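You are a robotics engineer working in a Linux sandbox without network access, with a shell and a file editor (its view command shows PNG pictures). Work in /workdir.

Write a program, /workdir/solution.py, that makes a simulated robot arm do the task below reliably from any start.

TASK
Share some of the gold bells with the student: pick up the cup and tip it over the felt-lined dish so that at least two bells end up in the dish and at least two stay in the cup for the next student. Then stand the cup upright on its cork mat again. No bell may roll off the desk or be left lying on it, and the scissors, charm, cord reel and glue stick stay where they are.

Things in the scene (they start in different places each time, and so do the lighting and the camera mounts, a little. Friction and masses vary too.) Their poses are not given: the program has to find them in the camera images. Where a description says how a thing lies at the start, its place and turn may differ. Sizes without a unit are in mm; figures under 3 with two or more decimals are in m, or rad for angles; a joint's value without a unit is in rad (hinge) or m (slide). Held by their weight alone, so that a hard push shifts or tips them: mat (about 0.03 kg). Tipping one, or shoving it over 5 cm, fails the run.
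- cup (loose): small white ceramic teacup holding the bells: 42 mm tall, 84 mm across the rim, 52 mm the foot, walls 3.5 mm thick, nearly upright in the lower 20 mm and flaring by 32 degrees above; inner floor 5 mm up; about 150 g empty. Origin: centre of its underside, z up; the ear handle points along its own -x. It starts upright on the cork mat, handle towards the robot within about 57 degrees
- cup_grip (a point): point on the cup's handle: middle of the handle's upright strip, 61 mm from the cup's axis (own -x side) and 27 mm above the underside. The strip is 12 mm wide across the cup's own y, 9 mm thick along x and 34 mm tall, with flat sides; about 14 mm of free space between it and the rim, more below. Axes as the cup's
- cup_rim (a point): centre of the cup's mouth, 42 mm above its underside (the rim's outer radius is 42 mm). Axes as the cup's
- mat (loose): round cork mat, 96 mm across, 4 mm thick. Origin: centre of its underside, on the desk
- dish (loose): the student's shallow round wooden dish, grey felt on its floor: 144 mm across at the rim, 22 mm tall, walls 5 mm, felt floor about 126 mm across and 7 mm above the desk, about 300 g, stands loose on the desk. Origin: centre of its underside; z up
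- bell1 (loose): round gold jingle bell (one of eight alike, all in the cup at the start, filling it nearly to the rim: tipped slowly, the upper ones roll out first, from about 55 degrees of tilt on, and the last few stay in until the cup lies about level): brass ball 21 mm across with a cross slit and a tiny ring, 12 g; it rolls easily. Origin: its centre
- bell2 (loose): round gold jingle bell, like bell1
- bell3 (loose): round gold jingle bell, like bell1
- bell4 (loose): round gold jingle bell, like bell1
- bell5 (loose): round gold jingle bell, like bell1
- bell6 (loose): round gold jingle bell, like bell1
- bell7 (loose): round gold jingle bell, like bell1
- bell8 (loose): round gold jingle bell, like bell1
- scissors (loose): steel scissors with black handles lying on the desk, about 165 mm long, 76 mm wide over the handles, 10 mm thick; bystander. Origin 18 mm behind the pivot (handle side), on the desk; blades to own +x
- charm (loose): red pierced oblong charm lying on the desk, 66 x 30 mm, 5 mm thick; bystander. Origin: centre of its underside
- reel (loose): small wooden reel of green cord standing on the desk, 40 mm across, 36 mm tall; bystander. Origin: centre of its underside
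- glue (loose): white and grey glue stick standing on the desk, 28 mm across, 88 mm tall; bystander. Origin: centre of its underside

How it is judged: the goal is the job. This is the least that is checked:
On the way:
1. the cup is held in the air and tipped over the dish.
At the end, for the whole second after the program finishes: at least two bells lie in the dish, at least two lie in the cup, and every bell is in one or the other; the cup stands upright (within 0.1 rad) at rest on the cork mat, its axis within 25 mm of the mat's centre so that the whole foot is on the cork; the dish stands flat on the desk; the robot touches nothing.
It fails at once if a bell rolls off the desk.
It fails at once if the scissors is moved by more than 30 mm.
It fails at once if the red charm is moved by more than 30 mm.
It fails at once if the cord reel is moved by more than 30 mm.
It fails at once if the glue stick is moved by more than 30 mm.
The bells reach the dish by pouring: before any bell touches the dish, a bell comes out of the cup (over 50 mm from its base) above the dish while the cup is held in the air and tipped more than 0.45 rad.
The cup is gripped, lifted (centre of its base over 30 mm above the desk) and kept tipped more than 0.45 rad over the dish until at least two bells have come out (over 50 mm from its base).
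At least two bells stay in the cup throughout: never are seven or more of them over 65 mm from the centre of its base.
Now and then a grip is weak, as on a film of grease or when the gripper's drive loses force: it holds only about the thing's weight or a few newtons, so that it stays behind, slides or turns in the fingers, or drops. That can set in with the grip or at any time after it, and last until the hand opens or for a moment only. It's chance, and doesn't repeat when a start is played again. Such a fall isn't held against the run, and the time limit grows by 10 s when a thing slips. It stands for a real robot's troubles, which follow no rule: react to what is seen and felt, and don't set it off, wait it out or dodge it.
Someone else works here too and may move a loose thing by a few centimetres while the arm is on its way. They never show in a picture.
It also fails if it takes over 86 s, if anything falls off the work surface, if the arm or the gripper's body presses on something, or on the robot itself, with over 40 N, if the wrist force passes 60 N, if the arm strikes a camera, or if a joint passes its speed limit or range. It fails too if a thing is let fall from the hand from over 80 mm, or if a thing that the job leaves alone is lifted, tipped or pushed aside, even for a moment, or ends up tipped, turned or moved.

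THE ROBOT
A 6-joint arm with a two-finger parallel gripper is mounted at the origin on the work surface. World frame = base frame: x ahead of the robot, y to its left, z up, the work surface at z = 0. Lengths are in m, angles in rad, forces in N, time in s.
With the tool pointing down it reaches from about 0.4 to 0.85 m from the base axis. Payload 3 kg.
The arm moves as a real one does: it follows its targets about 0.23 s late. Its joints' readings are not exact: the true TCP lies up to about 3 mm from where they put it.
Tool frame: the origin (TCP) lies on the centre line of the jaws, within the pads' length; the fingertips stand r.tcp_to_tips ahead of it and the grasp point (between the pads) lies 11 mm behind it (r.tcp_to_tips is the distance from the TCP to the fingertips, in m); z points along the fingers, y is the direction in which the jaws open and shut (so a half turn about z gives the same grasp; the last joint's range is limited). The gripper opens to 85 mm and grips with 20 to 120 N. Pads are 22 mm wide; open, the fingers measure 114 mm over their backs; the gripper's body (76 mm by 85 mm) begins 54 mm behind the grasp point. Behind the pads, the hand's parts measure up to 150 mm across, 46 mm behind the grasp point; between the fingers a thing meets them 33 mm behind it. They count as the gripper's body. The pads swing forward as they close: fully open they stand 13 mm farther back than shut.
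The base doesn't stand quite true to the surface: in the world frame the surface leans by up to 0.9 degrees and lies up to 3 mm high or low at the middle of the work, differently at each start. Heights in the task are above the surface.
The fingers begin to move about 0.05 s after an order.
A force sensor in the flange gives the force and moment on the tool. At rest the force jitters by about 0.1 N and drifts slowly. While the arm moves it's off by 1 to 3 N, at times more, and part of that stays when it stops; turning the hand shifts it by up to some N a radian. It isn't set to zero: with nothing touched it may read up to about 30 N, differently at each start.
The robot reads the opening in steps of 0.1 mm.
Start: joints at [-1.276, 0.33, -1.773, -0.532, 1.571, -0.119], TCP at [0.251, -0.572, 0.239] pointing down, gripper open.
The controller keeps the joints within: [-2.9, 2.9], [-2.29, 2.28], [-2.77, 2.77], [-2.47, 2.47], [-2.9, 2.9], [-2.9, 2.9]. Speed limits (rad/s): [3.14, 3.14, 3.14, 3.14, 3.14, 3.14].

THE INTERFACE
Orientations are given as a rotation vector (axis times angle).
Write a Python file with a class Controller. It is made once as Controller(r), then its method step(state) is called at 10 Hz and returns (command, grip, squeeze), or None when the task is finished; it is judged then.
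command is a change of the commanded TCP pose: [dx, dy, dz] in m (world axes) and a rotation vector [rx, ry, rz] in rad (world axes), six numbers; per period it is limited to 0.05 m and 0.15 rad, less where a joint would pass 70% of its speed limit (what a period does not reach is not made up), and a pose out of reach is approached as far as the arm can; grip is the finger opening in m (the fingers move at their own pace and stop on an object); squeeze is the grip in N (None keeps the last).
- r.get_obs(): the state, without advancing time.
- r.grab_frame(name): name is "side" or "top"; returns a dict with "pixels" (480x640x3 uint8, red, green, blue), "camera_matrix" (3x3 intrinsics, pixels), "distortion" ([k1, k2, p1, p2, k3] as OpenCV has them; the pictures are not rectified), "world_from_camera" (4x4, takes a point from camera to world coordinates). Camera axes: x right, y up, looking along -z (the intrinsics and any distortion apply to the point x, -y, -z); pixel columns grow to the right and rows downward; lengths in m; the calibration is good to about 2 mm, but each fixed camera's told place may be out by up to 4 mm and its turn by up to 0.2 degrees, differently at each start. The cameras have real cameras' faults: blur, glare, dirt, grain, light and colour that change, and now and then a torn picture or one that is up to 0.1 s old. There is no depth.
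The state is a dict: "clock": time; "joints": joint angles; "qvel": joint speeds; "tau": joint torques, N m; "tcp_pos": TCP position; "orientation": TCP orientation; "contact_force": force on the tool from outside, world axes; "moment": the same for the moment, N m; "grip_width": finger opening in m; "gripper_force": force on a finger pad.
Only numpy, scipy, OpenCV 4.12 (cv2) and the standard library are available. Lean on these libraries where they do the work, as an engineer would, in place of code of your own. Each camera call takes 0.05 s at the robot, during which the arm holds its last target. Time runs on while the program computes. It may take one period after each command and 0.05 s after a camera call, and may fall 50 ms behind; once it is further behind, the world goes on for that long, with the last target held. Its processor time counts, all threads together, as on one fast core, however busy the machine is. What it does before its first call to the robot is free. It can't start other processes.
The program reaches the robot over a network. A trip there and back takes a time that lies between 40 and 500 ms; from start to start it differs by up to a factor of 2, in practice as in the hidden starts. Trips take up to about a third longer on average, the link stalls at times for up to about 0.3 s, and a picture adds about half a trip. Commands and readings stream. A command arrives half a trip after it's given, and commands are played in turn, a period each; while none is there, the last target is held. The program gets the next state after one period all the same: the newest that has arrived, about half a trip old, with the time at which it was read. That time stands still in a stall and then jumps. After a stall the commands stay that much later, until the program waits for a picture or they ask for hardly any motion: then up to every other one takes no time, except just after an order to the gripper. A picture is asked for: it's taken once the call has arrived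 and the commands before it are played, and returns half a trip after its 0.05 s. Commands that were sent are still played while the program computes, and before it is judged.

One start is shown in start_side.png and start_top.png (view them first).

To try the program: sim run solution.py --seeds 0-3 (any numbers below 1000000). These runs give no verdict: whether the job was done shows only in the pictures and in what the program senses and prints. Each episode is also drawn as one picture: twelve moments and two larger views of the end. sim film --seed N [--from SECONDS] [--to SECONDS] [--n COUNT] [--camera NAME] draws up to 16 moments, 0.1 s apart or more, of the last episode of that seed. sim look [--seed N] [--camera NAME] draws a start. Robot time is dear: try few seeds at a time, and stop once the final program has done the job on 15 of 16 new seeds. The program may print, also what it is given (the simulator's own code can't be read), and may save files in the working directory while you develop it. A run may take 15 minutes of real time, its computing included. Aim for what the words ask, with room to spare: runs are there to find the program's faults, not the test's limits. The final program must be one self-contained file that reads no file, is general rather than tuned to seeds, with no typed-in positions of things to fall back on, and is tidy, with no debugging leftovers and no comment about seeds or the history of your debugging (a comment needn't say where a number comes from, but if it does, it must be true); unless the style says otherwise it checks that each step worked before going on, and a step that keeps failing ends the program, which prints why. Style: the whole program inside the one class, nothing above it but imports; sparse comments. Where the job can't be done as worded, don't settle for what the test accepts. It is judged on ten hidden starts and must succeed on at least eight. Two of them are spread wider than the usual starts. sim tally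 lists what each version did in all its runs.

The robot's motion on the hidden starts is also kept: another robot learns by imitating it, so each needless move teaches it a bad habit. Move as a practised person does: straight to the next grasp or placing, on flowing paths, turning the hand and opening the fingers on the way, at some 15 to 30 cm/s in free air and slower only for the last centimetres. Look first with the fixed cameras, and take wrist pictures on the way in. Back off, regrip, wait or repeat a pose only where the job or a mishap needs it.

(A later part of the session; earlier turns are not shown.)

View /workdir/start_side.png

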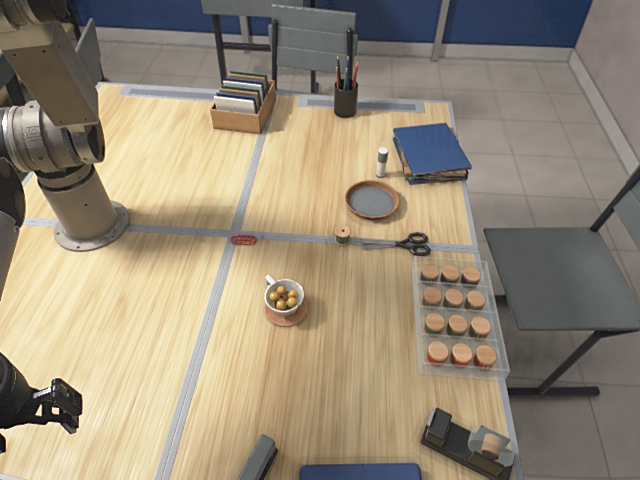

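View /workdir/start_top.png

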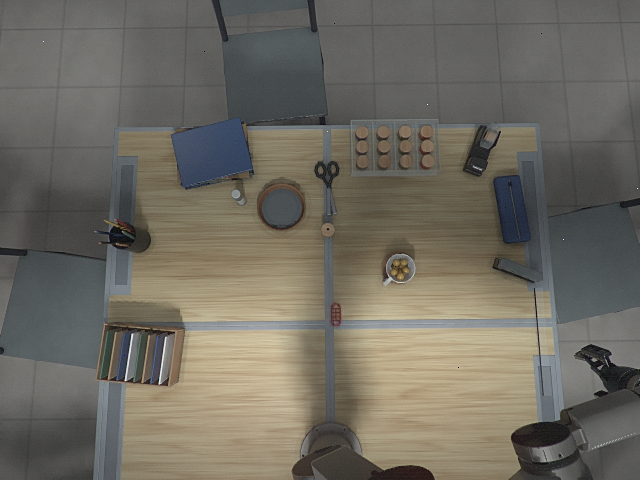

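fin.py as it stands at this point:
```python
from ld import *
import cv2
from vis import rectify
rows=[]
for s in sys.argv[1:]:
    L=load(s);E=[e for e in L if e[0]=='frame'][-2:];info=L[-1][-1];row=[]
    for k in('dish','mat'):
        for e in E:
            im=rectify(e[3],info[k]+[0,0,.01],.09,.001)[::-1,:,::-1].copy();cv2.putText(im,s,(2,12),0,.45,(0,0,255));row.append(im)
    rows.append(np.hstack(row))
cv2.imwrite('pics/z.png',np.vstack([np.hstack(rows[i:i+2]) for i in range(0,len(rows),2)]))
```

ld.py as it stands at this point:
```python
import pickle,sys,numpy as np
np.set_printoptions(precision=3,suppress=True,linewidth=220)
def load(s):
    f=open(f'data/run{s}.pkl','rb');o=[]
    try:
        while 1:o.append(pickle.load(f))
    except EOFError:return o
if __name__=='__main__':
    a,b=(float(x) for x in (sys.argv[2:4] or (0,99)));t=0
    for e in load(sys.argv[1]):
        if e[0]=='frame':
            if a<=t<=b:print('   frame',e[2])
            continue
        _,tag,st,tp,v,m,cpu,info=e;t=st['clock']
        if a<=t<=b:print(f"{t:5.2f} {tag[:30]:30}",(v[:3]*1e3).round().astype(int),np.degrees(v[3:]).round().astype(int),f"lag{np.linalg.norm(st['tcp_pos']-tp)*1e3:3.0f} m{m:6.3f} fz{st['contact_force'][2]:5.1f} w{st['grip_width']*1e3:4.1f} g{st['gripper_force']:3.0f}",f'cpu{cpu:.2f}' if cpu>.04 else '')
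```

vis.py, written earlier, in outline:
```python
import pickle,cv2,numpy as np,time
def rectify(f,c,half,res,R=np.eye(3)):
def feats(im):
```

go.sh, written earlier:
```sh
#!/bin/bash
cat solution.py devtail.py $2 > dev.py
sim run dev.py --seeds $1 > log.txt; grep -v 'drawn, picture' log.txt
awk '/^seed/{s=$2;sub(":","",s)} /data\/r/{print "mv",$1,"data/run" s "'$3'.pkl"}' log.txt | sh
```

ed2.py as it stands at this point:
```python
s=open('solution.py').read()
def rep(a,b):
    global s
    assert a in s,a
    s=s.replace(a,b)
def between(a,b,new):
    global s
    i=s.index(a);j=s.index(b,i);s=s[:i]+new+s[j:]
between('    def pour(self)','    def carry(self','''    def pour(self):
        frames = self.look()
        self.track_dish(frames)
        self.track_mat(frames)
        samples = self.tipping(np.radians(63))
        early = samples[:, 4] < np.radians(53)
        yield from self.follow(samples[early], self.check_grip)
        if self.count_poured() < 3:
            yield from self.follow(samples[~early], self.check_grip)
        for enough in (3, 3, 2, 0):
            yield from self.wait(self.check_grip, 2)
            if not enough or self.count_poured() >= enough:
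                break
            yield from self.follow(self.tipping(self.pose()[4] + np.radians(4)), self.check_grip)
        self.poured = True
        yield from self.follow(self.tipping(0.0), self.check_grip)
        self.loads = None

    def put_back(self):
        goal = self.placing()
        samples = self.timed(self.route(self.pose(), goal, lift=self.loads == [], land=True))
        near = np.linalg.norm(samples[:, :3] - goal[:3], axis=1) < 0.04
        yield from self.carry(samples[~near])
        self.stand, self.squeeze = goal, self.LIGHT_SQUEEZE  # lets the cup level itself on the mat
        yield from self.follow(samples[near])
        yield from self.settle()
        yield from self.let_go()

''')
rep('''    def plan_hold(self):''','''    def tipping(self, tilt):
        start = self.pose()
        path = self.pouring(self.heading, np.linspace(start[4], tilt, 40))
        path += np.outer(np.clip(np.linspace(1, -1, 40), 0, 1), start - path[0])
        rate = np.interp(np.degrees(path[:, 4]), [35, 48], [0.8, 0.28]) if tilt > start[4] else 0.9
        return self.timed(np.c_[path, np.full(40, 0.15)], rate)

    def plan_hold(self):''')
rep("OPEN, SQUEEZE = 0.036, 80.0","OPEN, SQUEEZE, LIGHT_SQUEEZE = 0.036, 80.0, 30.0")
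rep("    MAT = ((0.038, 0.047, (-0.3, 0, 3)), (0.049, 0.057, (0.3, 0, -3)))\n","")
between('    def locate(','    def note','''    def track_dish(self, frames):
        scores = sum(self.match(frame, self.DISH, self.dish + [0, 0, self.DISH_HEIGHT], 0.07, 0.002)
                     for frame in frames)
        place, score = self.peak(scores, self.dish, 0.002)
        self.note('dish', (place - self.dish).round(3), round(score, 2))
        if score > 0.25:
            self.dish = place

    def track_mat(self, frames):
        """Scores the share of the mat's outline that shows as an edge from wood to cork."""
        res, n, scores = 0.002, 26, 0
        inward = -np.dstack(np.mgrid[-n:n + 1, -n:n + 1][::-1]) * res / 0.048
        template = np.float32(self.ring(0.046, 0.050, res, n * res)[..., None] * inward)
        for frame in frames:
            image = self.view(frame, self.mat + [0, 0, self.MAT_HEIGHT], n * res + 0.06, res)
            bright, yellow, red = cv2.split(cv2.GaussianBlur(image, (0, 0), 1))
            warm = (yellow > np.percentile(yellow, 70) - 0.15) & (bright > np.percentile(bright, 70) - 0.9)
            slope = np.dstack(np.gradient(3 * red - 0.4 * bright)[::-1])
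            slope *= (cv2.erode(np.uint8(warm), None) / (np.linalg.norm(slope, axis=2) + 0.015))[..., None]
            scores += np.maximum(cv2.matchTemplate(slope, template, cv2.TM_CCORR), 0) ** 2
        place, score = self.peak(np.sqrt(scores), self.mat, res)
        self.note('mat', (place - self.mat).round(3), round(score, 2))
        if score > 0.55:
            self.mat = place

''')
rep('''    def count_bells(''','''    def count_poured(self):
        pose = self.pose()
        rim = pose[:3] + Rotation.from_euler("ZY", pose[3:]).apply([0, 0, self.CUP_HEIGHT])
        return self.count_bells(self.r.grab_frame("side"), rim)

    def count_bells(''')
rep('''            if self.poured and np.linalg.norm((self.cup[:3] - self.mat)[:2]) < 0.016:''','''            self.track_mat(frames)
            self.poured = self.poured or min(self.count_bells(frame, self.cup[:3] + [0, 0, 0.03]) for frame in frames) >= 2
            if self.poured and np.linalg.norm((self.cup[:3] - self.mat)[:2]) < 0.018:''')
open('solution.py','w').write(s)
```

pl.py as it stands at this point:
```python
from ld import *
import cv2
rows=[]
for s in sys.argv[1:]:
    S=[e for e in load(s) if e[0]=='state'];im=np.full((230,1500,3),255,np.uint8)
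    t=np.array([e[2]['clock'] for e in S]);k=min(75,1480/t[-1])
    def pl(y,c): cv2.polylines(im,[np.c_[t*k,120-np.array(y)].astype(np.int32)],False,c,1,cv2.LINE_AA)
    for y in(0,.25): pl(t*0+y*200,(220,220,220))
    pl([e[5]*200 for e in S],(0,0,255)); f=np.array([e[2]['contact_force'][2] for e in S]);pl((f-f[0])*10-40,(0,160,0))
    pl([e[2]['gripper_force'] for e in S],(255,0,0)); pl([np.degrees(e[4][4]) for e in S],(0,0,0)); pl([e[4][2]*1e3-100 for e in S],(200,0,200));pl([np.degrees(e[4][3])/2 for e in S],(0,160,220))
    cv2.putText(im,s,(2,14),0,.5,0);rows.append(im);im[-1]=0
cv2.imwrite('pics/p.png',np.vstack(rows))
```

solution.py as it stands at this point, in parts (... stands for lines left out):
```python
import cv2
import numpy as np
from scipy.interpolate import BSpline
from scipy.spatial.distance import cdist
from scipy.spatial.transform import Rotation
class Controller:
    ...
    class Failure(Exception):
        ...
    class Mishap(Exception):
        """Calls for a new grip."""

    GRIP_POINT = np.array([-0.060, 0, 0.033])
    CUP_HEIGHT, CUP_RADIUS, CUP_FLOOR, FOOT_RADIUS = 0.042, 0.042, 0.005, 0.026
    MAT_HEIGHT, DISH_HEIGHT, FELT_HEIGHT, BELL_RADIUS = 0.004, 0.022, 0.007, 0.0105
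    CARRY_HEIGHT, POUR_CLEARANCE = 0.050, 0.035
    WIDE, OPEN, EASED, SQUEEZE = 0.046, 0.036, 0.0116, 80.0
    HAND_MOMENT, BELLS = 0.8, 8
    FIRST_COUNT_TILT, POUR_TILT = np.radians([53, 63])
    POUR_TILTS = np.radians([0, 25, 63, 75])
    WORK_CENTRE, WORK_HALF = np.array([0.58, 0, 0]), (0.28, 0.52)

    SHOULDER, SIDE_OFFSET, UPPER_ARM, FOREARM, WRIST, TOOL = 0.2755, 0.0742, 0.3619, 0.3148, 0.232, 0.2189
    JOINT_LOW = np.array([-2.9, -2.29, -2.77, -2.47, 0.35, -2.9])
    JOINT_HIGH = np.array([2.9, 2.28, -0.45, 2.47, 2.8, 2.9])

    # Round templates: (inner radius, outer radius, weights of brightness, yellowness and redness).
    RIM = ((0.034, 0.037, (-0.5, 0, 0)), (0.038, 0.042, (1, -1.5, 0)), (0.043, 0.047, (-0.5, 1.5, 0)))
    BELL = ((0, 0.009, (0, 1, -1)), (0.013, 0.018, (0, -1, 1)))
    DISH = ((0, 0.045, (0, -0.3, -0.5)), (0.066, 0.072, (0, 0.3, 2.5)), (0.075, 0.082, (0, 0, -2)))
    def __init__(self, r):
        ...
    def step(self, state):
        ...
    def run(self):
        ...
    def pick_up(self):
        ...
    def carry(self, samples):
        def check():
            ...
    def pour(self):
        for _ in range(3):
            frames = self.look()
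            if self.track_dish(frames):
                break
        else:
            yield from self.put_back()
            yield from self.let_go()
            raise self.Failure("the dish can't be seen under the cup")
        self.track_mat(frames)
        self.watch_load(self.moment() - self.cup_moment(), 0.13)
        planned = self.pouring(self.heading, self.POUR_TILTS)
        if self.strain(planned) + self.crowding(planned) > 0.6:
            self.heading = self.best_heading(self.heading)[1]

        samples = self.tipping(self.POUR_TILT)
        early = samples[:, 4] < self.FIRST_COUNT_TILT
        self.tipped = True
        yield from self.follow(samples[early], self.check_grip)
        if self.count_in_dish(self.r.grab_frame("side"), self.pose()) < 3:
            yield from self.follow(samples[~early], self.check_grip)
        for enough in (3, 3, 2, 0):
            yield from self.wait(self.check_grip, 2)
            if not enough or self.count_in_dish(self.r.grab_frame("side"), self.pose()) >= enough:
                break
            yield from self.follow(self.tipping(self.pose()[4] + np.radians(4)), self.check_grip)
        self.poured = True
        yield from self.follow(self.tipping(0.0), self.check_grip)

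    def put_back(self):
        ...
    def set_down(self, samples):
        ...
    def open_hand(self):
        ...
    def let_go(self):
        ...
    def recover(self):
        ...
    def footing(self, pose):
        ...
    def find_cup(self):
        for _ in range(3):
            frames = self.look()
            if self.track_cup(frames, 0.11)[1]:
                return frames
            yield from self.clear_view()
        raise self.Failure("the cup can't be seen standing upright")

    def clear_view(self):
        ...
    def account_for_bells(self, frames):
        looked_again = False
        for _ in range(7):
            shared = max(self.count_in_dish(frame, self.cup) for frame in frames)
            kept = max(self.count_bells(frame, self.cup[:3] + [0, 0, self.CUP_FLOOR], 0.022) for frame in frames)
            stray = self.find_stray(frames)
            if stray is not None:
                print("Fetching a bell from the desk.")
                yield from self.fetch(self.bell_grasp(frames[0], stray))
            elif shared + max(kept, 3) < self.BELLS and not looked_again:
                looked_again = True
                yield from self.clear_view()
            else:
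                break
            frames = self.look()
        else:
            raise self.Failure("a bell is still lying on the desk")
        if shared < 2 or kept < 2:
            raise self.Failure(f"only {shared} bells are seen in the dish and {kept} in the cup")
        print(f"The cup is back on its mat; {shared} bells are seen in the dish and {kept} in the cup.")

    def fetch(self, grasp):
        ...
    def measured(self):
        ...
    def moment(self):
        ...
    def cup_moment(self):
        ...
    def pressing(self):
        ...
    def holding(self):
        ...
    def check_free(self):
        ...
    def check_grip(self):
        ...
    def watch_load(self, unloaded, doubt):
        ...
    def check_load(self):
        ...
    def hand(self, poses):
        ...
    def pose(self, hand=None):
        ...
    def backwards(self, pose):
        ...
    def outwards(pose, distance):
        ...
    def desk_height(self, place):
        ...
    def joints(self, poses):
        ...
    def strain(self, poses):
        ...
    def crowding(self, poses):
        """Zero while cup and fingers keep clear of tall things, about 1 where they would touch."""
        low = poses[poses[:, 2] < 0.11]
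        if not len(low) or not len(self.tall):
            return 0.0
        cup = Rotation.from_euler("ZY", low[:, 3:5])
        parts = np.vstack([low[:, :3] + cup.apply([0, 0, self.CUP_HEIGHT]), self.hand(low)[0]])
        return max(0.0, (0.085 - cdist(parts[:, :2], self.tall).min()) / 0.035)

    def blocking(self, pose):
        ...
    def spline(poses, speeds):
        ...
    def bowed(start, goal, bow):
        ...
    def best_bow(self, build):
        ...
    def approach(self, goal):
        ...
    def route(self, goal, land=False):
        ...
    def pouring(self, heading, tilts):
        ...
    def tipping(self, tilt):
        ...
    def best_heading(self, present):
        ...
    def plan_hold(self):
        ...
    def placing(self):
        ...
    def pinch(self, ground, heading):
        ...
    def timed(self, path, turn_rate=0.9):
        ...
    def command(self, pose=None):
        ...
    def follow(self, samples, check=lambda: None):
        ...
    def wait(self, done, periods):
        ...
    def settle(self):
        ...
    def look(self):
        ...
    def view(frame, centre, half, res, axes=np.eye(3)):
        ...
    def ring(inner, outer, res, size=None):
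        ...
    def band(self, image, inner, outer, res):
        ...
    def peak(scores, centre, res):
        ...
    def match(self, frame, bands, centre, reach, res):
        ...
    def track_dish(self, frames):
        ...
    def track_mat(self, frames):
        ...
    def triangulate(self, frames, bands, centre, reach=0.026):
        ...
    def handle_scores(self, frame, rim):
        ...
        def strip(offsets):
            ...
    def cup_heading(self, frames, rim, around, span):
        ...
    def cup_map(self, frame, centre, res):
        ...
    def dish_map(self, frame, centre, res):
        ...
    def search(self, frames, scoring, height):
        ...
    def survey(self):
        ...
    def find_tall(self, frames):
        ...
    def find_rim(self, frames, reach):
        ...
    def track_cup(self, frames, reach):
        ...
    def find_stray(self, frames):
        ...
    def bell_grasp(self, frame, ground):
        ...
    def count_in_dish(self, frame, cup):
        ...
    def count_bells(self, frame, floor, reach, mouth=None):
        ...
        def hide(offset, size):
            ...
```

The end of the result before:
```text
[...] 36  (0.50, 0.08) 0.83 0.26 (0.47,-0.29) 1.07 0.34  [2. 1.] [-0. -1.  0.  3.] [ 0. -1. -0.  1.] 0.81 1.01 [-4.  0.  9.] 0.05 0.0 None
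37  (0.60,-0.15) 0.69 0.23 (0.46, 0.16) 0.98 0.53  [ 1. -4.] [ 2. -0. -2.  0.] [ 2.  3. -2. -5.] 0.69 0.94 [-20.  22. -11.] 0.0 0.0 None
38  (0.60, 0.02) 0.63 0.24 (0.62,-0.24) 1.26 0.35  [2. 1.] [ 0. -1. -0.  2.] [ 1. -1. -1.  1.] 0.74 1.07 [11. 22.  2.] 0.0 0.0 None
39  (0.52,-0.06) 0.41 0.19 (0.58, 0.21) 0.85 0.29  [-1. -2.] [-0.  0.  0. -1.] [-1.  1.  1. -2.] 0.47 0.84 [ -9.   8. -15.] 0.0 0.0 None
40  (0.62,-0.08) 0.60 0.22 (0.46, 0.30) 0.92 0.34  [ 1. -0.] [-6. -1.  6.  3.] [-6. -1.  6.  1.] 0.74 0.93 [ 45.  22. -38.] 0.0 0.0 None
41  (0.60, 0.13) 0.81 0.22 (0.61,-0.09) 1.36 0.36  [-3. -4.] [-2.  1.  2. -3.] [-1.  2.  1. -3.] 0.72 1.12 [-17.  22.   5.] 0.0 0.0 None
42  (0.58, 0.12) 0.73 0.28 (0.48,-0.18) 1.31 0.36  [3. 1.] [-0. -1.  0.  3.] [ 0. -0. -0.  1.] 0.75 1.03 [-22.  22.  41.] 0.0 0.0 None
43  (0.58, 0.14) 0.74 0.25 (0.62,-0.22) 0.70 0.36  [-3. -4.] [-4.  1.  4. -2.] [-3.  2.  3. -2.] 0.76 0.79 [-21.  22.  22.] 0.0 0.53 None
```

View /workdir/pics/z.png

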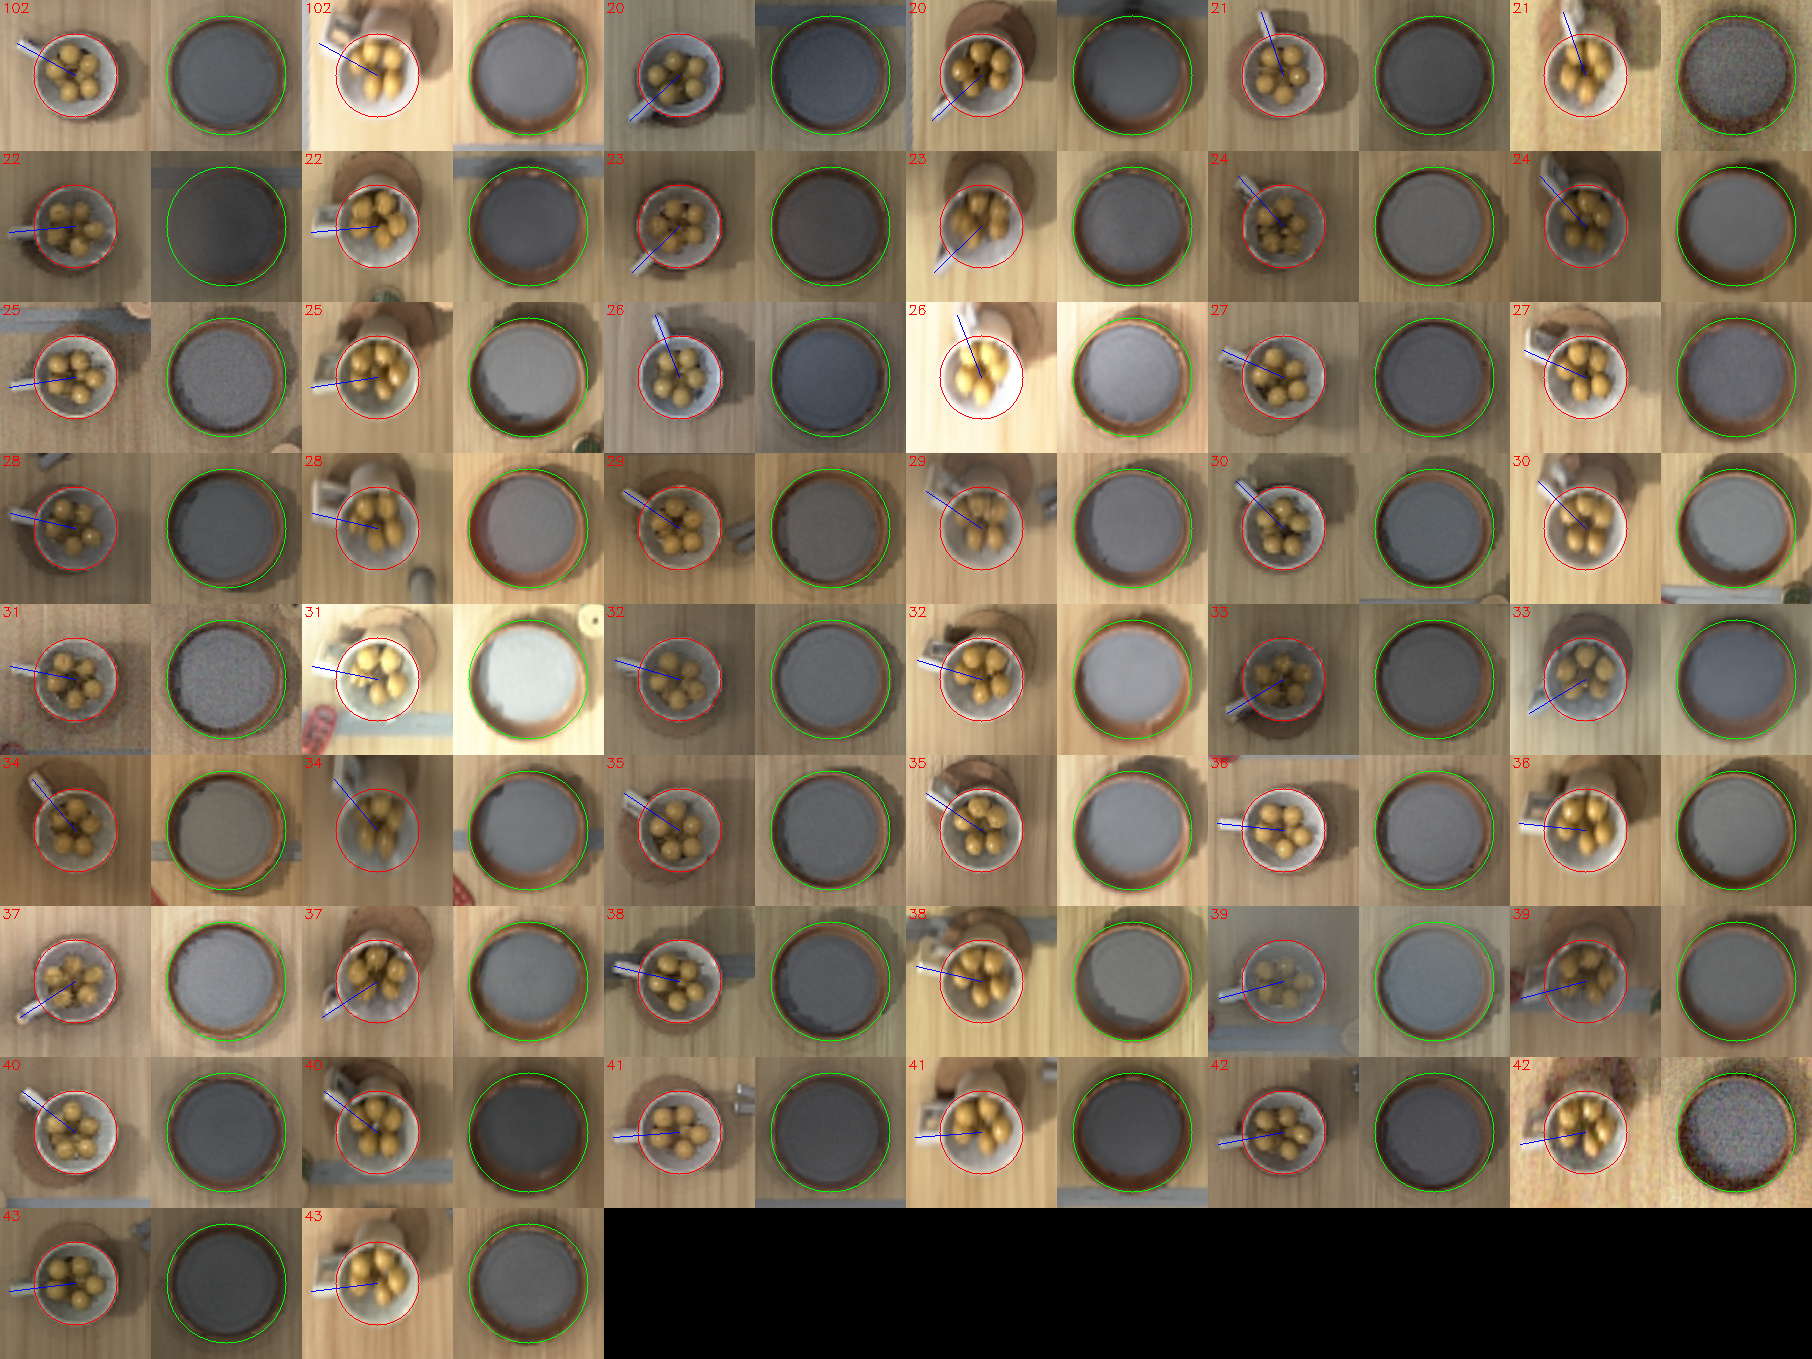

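```bash
cd /workdir; cat > ed8.py <<'E'
exec(open('ed2.py').read().split("between('    def pour")[0])
rep('''            stray = self.find_stray(frames)
''','''            if shared + max(kept, self.BOTTOM_BELLS) >= self.BELLS:
                break
            stray = self.find_stray(frames)
''')
rep("elif shared + max(kept, 3) < self.BELLS and not looked_again:","elif not looked_again:")
rep("    HAND_MOMENT, BELLS = 0.8, 8\n","    BELLS, BOTTOM_BELLS = 8, 3\n")
rep("    JOINT_LOW =","    HAND_MOMENT = 0.8\n    JOINT_LOW =")
rep('''        return max(0.0, (0.085 - cdist(parts[:, :2], self.tall).min()) / 0.035)
''','''        closeness = np.maximum(0, (0.085 - cdist(parts[:, :2], self.tall).min(axis=1)) / 0.035)
        return 0.5 * closeness.max() + closeness.mean()
''')
rep('about 1 where they would touch','over 0.5 where they would touch')
rep('''            else:
                break
            frames = self.look()
''','''            else:
                print("Not every bell is seen in the cup or the dish, but none is seen on the desk.")
                break
            frames = self.look()
''')
open('solution.py','w').write(s)
E
python3 ed8.py; ./go.sh 28,31,40,102,24,39; python3 fin.py 28 31 40 102 24 39; python3 - <<'E'
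from ld import *
import cv2
ims=[]
for s in '28 31 40 102 24 39'.split():
    L=load(s);f=L[0][3];im=f['pixels'][...,::-1].copy();T=np.linalg.inv(f['world_from_camera'])
    def pr(P):
        q=(P@T[:3,:3].T+T[:3,3])*[1,-1,-1];return cv2.projectPoints(q,np.zeros(3),np.zeros(3),f['camera_matrix'],f['distortion'])[0][:,0].astype(int)
    for p in pr(np.array([e[2]['tcp_pos']*[1,1,0] for e in L if e[0]=='state'])):cv2.circle(im,p.tolist(),1,(255,0,0),-1)
    t=L[-1][-1]['tall']
    for p in pr(np.c_[t,t[:,0]*0+.04]):cv2.circle(im,p.tolist(),1,(0,0,255),-1)
    ims.append(im[100:400,90:570])
cv2.imwrite('pics/p.png',np.vstack([np.hstack(ims[:3]),np.hstack(ims[3:])]))
E
```

View /workdir/pics/z.png

View /workdir/pics/p.png

```text
seed 28: ran (19.32 s, 0.09 s of it while the program computed)
  peaks (forces smoothed over 0.04 s; joint_speed as a share of its limit): {'wrist_N': 3.54, 'joint_speed': 0.44}
  printed:
    data/r21688_24715.pkl
    The cup is back on its mat; 5 bells are seen in the dish and 2 in the cup.
    {'cup': [0.676, 0.169, 0.002, 0.244, 0.0], 'dish': [0.552, -0.231, -0.003], 'mat': [0.674, 0.163, -0.001], 'pitch': 0.384, 'heading': 0.262}
seed 31: ran (16.57 s, 0.08 s of it while the program computed)
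  peaks (forces smoothed over 0.04 s; joint_speed as a share of its limit): {'wrist_N': 15.44, 'joint_speed': 0.47}; upsets: ['dish was moved 18 mm at 6.1 s']
  printed:
    data/r21689_24715.pkl
    The cup is back on its mat; 5 bells are seen in the dish and 3 in the cup.
    {'cup': [0.476, -0.081, 0.002, 0.192, 0.0], 'dish': [0.564, 0.148, -0.002], 'mat': [0.476, -0.081, -0.001], 'pitch': 0.0, 'heading': -0.524}
seed 40: ran (18.62 s, 0.08 s of it while the program computed)
  peaks (forces smoothed over 0.04 s; joint_speed as a share of its limit): {'wrist_N': 4.26, 'joint_speed': 0.53}
  printed:
    data/r21690_24715.pkl
    The cup is back on its mat; 5 bells are seen in the dish and 3 in the cup.
    {'cup': [0.62, -0.071, 0.004, 0.663, 0.0], 'dish': [0.47, 0.305, -0.0], 'mat': [0.62, -0.071, 0.001], 'pitch': 0.384, 'heading': 0.0}
seed 102: ran (18.82 s, 0.09 s of it while the program computed)
  peaks (forces smoothed over 0.04 s; joint_speed as a share of its limit): {'wrist_N': 2.91, 'joint_speed': 0.46}; upsets: ['dish was moved 26 mm at 2.6 s']
  printed:
    data/r21693_24715.pkl
    The cup is back on its mat; 5 bells are seen in the dish and 2 in the cup.
    {'cup': [0.454, 0.235, -0.001, 1.082, 0.0], 'dish': [0.497, -0.102, -0.007], 'mat': [0.454, 0.233, -0.004], 'pitch': 0.0, 'heading': 0.524}
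seed 24: ran (19.12 s, 0.08 s of it while the program computed)
  peaks (forces smoothed over 0.04 s; joint_speed as a share of its limit): {'wrist_N': 4.65, 'joint_speed': 0.45}; upsets: ['dish was moved 35 mm at 6.5 s']
  printed:
    data/r23758_24746.pkl
    The cup is back on its mat; 5 bells are seen in the dish and 3 in the cup.
    {'cup': [0.637, -0.135, -0.003, 0.838, 0.0], 'dish': [0.434, 0.223, -0.008], 'mat': [0.637, -0.135, -0.006], 'pitch': 0.384, 'heading': -0.524}
seed 39: ran (17.56 s, 0.08 s of it while the program computed)
  peaks (forces smoothed over 0.04 s; joint_speed as a share of its limit): {'wrist_N': 16.2, 'joint_speed': 0.45}
  printed:
    data/r23761_24747.pkl
    Stopped: only 5 bells are seen in the dish and 1 in the cup
    {'cup': [0.518, -0.066, 0.002, -0.262, 0.0], 'dish': [0.578, 0.212, -0.002], 'mat': [0.518, -0.066, -0.001], 'pitch': 0.14, 'heading': -0.524}
6 run
```

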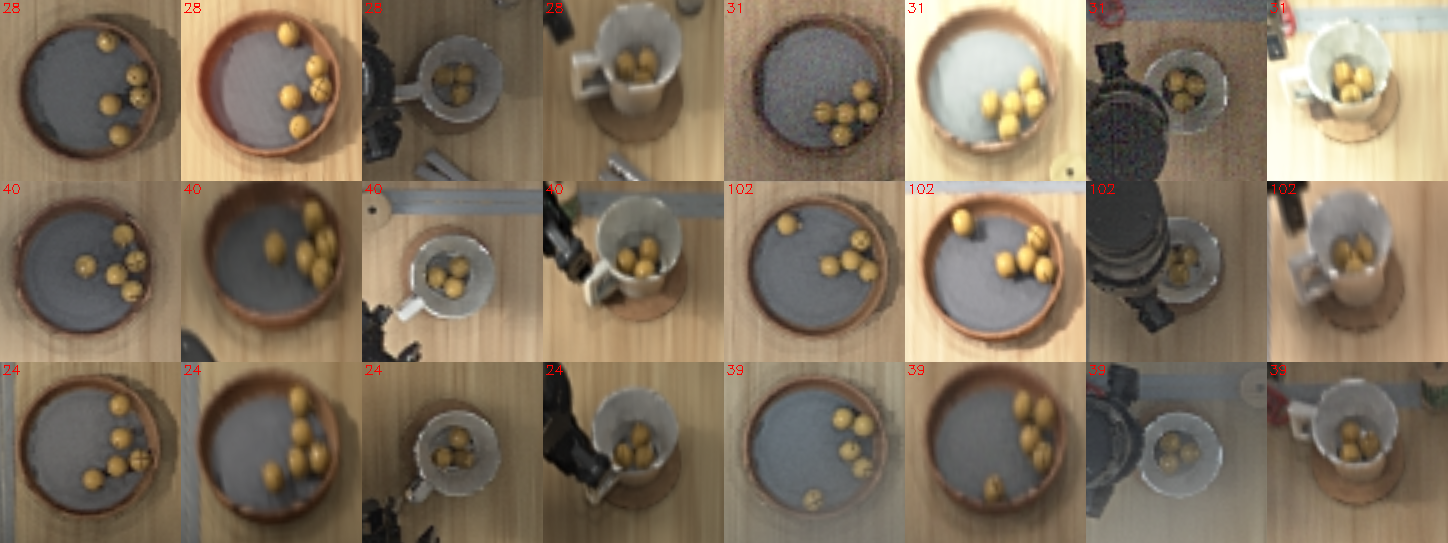

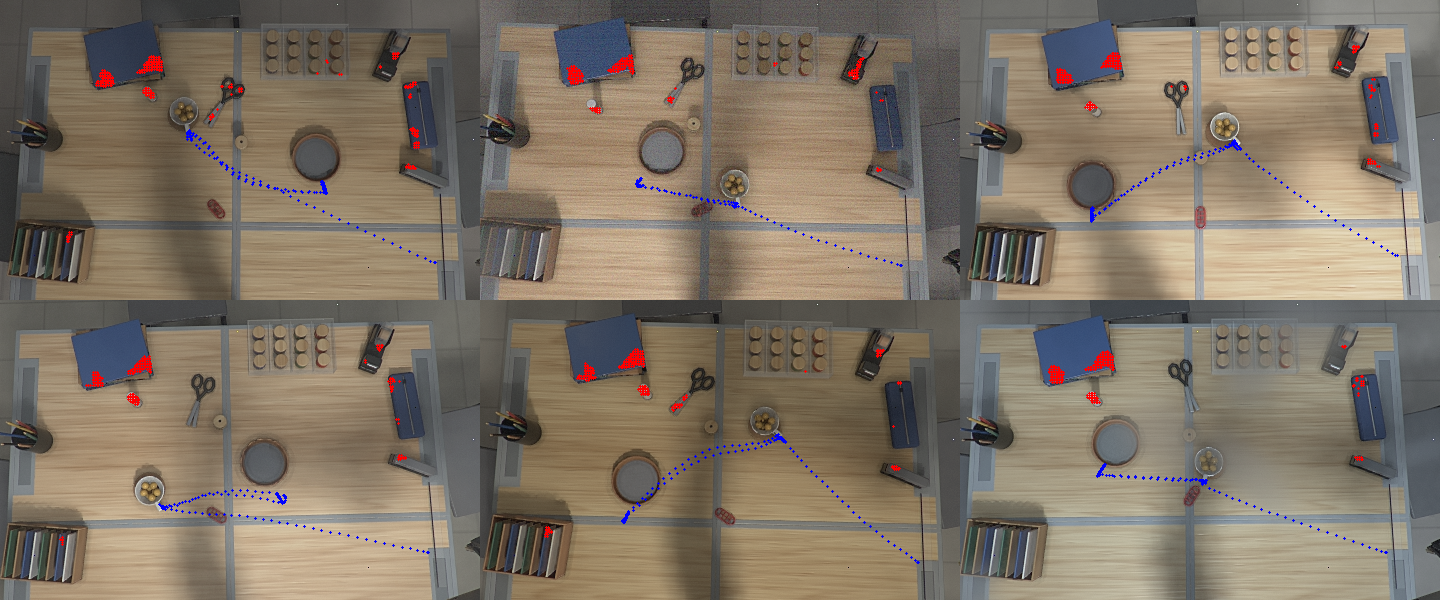

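```bash
cd /workdir; python3 pl.py 31 39 102; python3 - <<'E'
from ld import *
for s in('31','39'):
    S=[e for e in load(s) if e[0]=='state'];F=np.array([e[2]['contact_force'] for e in S]);d=np.linalg.norm(F-np.median(F,0),axis=1)
    i=d.argmax()
    for e in S[i-5:i+4]:print(s,round(e[2]['clock'],1),e[1],e[4],(e[2]['tcp_pos']-e[3])*1e3,e[2]['contact_force'].round(1),e[2]['grip_width'],round(e[2]['gripper_force']))
src=open('solution.py').read()
for thr,dark in((.18,.7),(.12,.7),(.12,1.2),(.09,1.2)):
    g={};exec(src.replace('> 0.18','> %f'%thr).replace('80) - 0.7','80) - %f'%dark),g);c=g['Controller'](None);o=''
    for s in '28 31 40 102 24 39 100 101 103 104 105 106 107 2i 10i 0 11'.split():
        L=load(s);E=[e for e in L if e[0]=='frame'][-2:];cup=L[-1][-1]['cup']
        o+=' '+''.join(str(c.count_bells(e[3],cup[:3]+[0,0,.005],.022)) for e in E)
    print(thr,dark,o)
E
```

View /workdir/pics/p.png

```text
31 13.0 put_back/set_down [ 0.476 -0.081  0.01   0.191  0.   ] [ 3.428  9.102 25.148] [-18.5  -7.8   0.3] 0.010480000000000001 79
31 13.1 put_back/set_down [ 0.476 -0.081  0.006  0.192  0.   ] [ 2.37   5.654 22.266] [-19.   -7.   -0.2] 0.010480000000000001 79
31 13.2 put_back/set_down [ 0.476 -0.081  0.004  0.192  0.   ] [ 1.476  3.627 18.503] [-18.2  -7.3  -0.7] 0.010480000000000001 79
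31 13.3 put_back/set_down [ 0.476 -0.081  0.003  0.192  0.   ] [ 0.711  2.007 14.821] [-18.   -7.1  -1.2] 0.010480000000000001 79
31 13.4 put_back/set_down [ 0.476 -0.081  0.002  0.192  0.   ] [ 0.344  1.154 11.394] [-23.3  -6.8  16.3] 0.010480000000000001 81
31 13.5 put_back/set_down [ 0.476 -0.081  0.002  0.192  0.   ] [0.01  0.823 8.007] [-20.6  -6.9  18.6] 0.010480000000000001 82
31 13.6 put_back/set_down [ 0.476 -0.08   0.007  0.191 -0.002] [0. 0. 0.] [-19.   -7.7   7.3] 0.011528000000000002 28
31 13.7 let_go/open_hand/wait [ 0.476 -0.08   0.007  0.191 -0.002] [-0.951  0.171 -2.705] [-21.7  -6.1   9.2] 0.011659000000000001 18
31 13.8 let_go/open_hand/wait [ 0.476 -0.08   0.007  0.191 -0.002] [-1.073 -0.137 -3.618] [-23.1  -6.8  14.6] 0.011659000000000001 19
39 14.4 put_back/set_down [ 0.518 -0.066  0.004 -0.262 -0.   ] [-1.38   1.902 13.98 ] [-18.6  18.2  -9.2] 0.010480000000000001 81
39 14.5 put_back/set_down [ 0.518 -0.066  0.003 -0.262  0.   ] [-0.853  0.922 11.153] [-18.   18.9  -7.7] 0.010480000000000001 81
39 14.6 put_back/set_down [ 0.518 -0.066  0.002 -0.262  0.   ] [-0.53   0.369  8.179] [-18.8  18.7  -6.3] 0.010480000000000001 81
39 14.7 put_back/set_down [ 0.519 -0.067  0.009 -0.262 -0.004] [0. 0. 0.] [-22.5  19.5   8.1] 0.010480000000000001 84
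39 14.8 let_go/open_hand/wait [ 0.519 -0.067  0.009 -0.262 -0.004] [ 0.475 -0.225 -1.624] [-21.1  19.3   9.2] 0.010480000000000001 84
39 14.9 let_go/open_hand/wait [ 0.519 -0.067  0.009 -0.262 -0.004] [ 0.494 -0.276 -2.372] [-22.5  19.4   9.1] 0.010480000000000001 84
39 15.0 let_go/open_hand/wait [ 0.519 -0.067  0.009 -0.262 -0.004] [ 0.405 -0.274 -2.483] [-18.2  18.1  -6.6] 0.022532000000000003 0
39 15.1 let_go/follow [ 0.519 -0.067  0.011 -0.262 -0.004] [ 1.167 -0.484 -3.9  ] [-18.   18.6  -6.6] 0.035632000000000004 0
39 15.2 let_go/follow [ 0.518 -0.066  0.016 -0.262 -0.004] [ 2.133 -0.745 -7.824] [-18.5  18.7  -6.8] 0.036025 0
0.18 0.7  22 33 32 12 23 01 32 33 33 32 22 33 21 12 32 02 33
0.12 0.7  32 33 32 22 33 03 32 33 33 32 32 33 43 32 32 02 33
0.12 1.2  32 33 32 22 33 03 32 33 33 32 32 33 42 32 32 02 33
0.09 1.2  32 43 32 32 33 13 32 33 33 33 32 34 43 42 32 02 33
```

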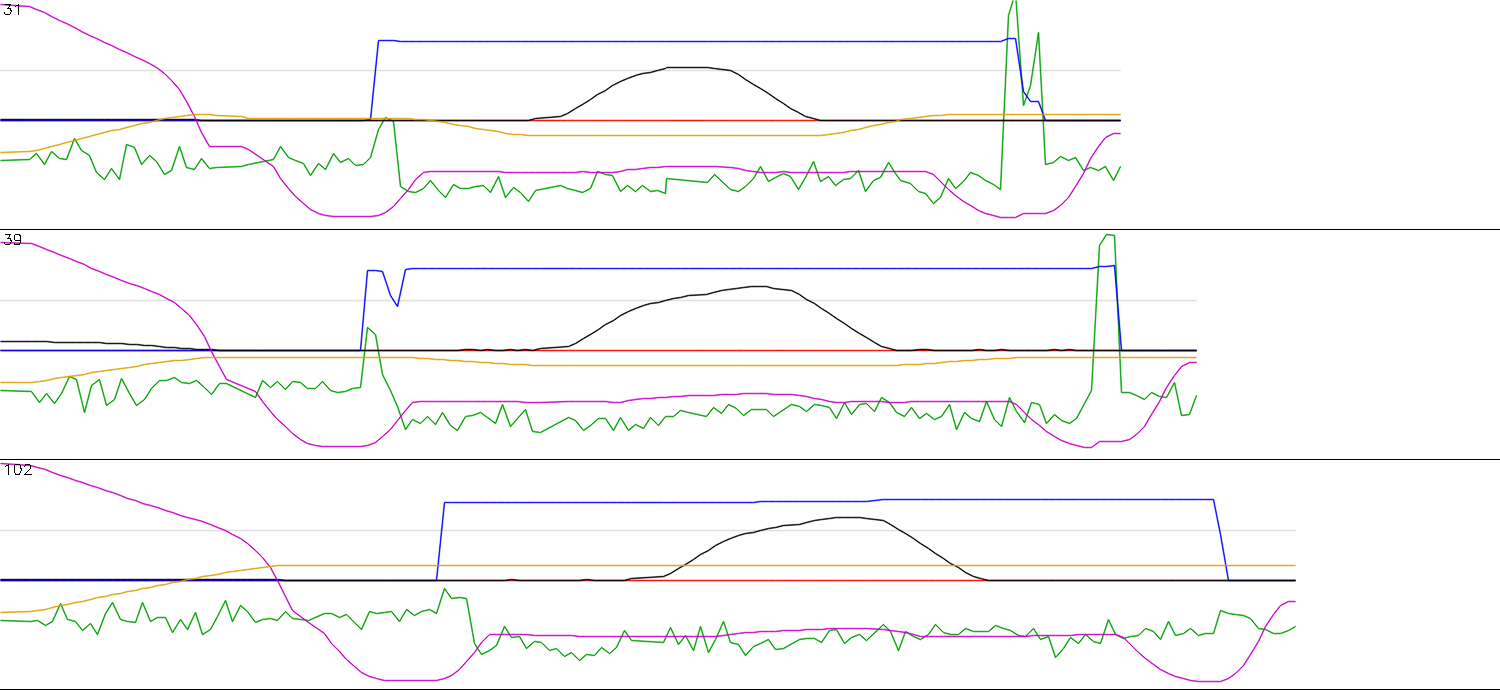

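```bash
cd /workdir; cat > tr.py <<'E'
from ld import *
import cv2,glob,re
from solution import Controller as C
from vis import rectify
for s in sorted(re.findall(r'run(\d+)\.',' '.join(glob.glob('data/run*'))),key=int):
    E=[e for e in load(s) if e[0]=='frame'];i=E[2][5]
    c=C(None);c.cup=i['cup'];c.bias=i['bias'];F=[E[2][3],E[3][3]]
    p,v=c.find_rim(F,.075);rim=c.cup[:3]+[0,0,.042];h=round(np.degrees(c.cup[3]))
    H=[c.handle_scores(f,p+b) for f,b in zip(F,c.bias)];d=np.arange(-45,46)+h
    T=H[0]+.5*H[1]
    print(s,((p-rim)*1e3)[:2],f'{v:.2f}',[(int(x[d%360].argmax()-45),round(float(x[d%360].max()),2),round(float(x[h%360]),2)) for x in H+[T]])
    if s=='31':
        cv2.imwrite('pics/z.png',np.hstack([rectify(e[3],rim,.09,.0006)[::-1,:,::-1] for e in E[:6]]))
E
python3 tr.py
```

View /workdir/pics/z.png

```text
0 [0. 0.] 0.30 [(1, 0.76, 0.76), (1, 0.57, 0.54), (1, 1.05, 1.03)]
1 [0. 0.] 0.82 [(1, 0.65, 0.62), (-1, 0.7, 0.68), (0, 0.97, 0.97)]
2 [0. 0.] 0.57 [(-1, 1.14, 1.14), (0, 0.3, 0.3), (-1, 1.29, 1.29)]
3 [0. 0.] 0.72 [(-1, 0.84, 0.83), (2, 0.82, 0.69), (0, 1.18, 1.18)]
4 [0. 0.] 0.60 [(2, 0.45, 0.39), (40, 0.64, 0.54), (0, 0.66, 0.66)]
5 [0. 0.] 0.61 [(0, 1.17, 1.17), (0, 0.49, 0.49), (0, 1.42, 1.42)]
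6 [0. 0.] 0.76 [(0, 1.15, 1.15), (0, 0.66, 0.66), (0, 1.48, 1.48)]
7 [0. 0.] 0.72 [(1, 0.88, 0.85), (1, 0.7, 0.68), (1, 1.23, 1.19)]
8 [0. 0.] 0.72 [(0, 0.99, 0.99), (-1, 0.78, 0.77), (0, 1.38, 1.38)]
9 [0. 0.] 0.70 [(8, 0.29, 0.08), (0, 0.68, 0.68), (-2, 0.48, 0.42)]
10 [1.5 0. ] 0.49 [(0, 1.18, 1.18), (27, 0.39, 0.31), (1, 1.34, 1.34)]
11 [0. 0.] 0.48 [(0, 0.79, 0.79), (25, 0.72, 0.66), (0, 1.13, 1.13)]
24 [0. 0.] 0.61 [(1, 0.95, 0.91), (2, 0.87, 0.81), (1, 1.39, 1.32)]
28 [0. 0.] 0.54 [(0, 1.23, 1.23), (3, 0.55, 0.45), (0, 1.46, 1.46)]
31 [0. 0.] 0.45 [(-8, 0.37, -0.14), (0, 0.36, 0.36), (-8, 0.39, 0.04)]
39 [0. 0.] 0.51 [(-2, 0.32, 0.26), (1, 0.5, 0.49), (-1, 0.53, 0.5)]
40 [0. 0.] 0.61 [(0, 1.04, 1.04), (-1, 1.2, 1.15), (0, 1.61, 1.61)]
100 [0. 0.] 0.69 [(1, 1.16, 1.15), (-1, 0.75, 0.75), (0, 1.52, 1.52)]
101 [0. 0.] 0.63 [(-1, 1.02, 1.01), (1, 0.94, 0.92), (0, 1.47, 1.47)]
102 [0. 0.] 0.36 [(-10, 0.28, 0.13), (3, 0.46, 0.39), (-2, 0.35, 0.32)]
103 [0. 0.] 0.78 [(-2, 0.68, 0.64), (1, 1.09, 1.07), (0, 1.18, 1.18)]
104 [0. 0.] 0.62 [(1, 1.25, 1.24), (24, 0.77, 0.72), (1, 1.61, 1.6)]
105 [0. 0.] 0.55 [(-1, 0.59, 0.56), (0, 0.57, 0.57), (-1, 0.86, 0.85)]
106 [0. 0.] 0.64 [(1, 1.25, 1.25), (0, 0.65, 0.65), (0, 1.57, 1.57)]
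107 [0. 0.] 0.71 [(1, 0.82, 0.79), (1, 0.63, 0.62), (1, 1.14, 1.11)]
```

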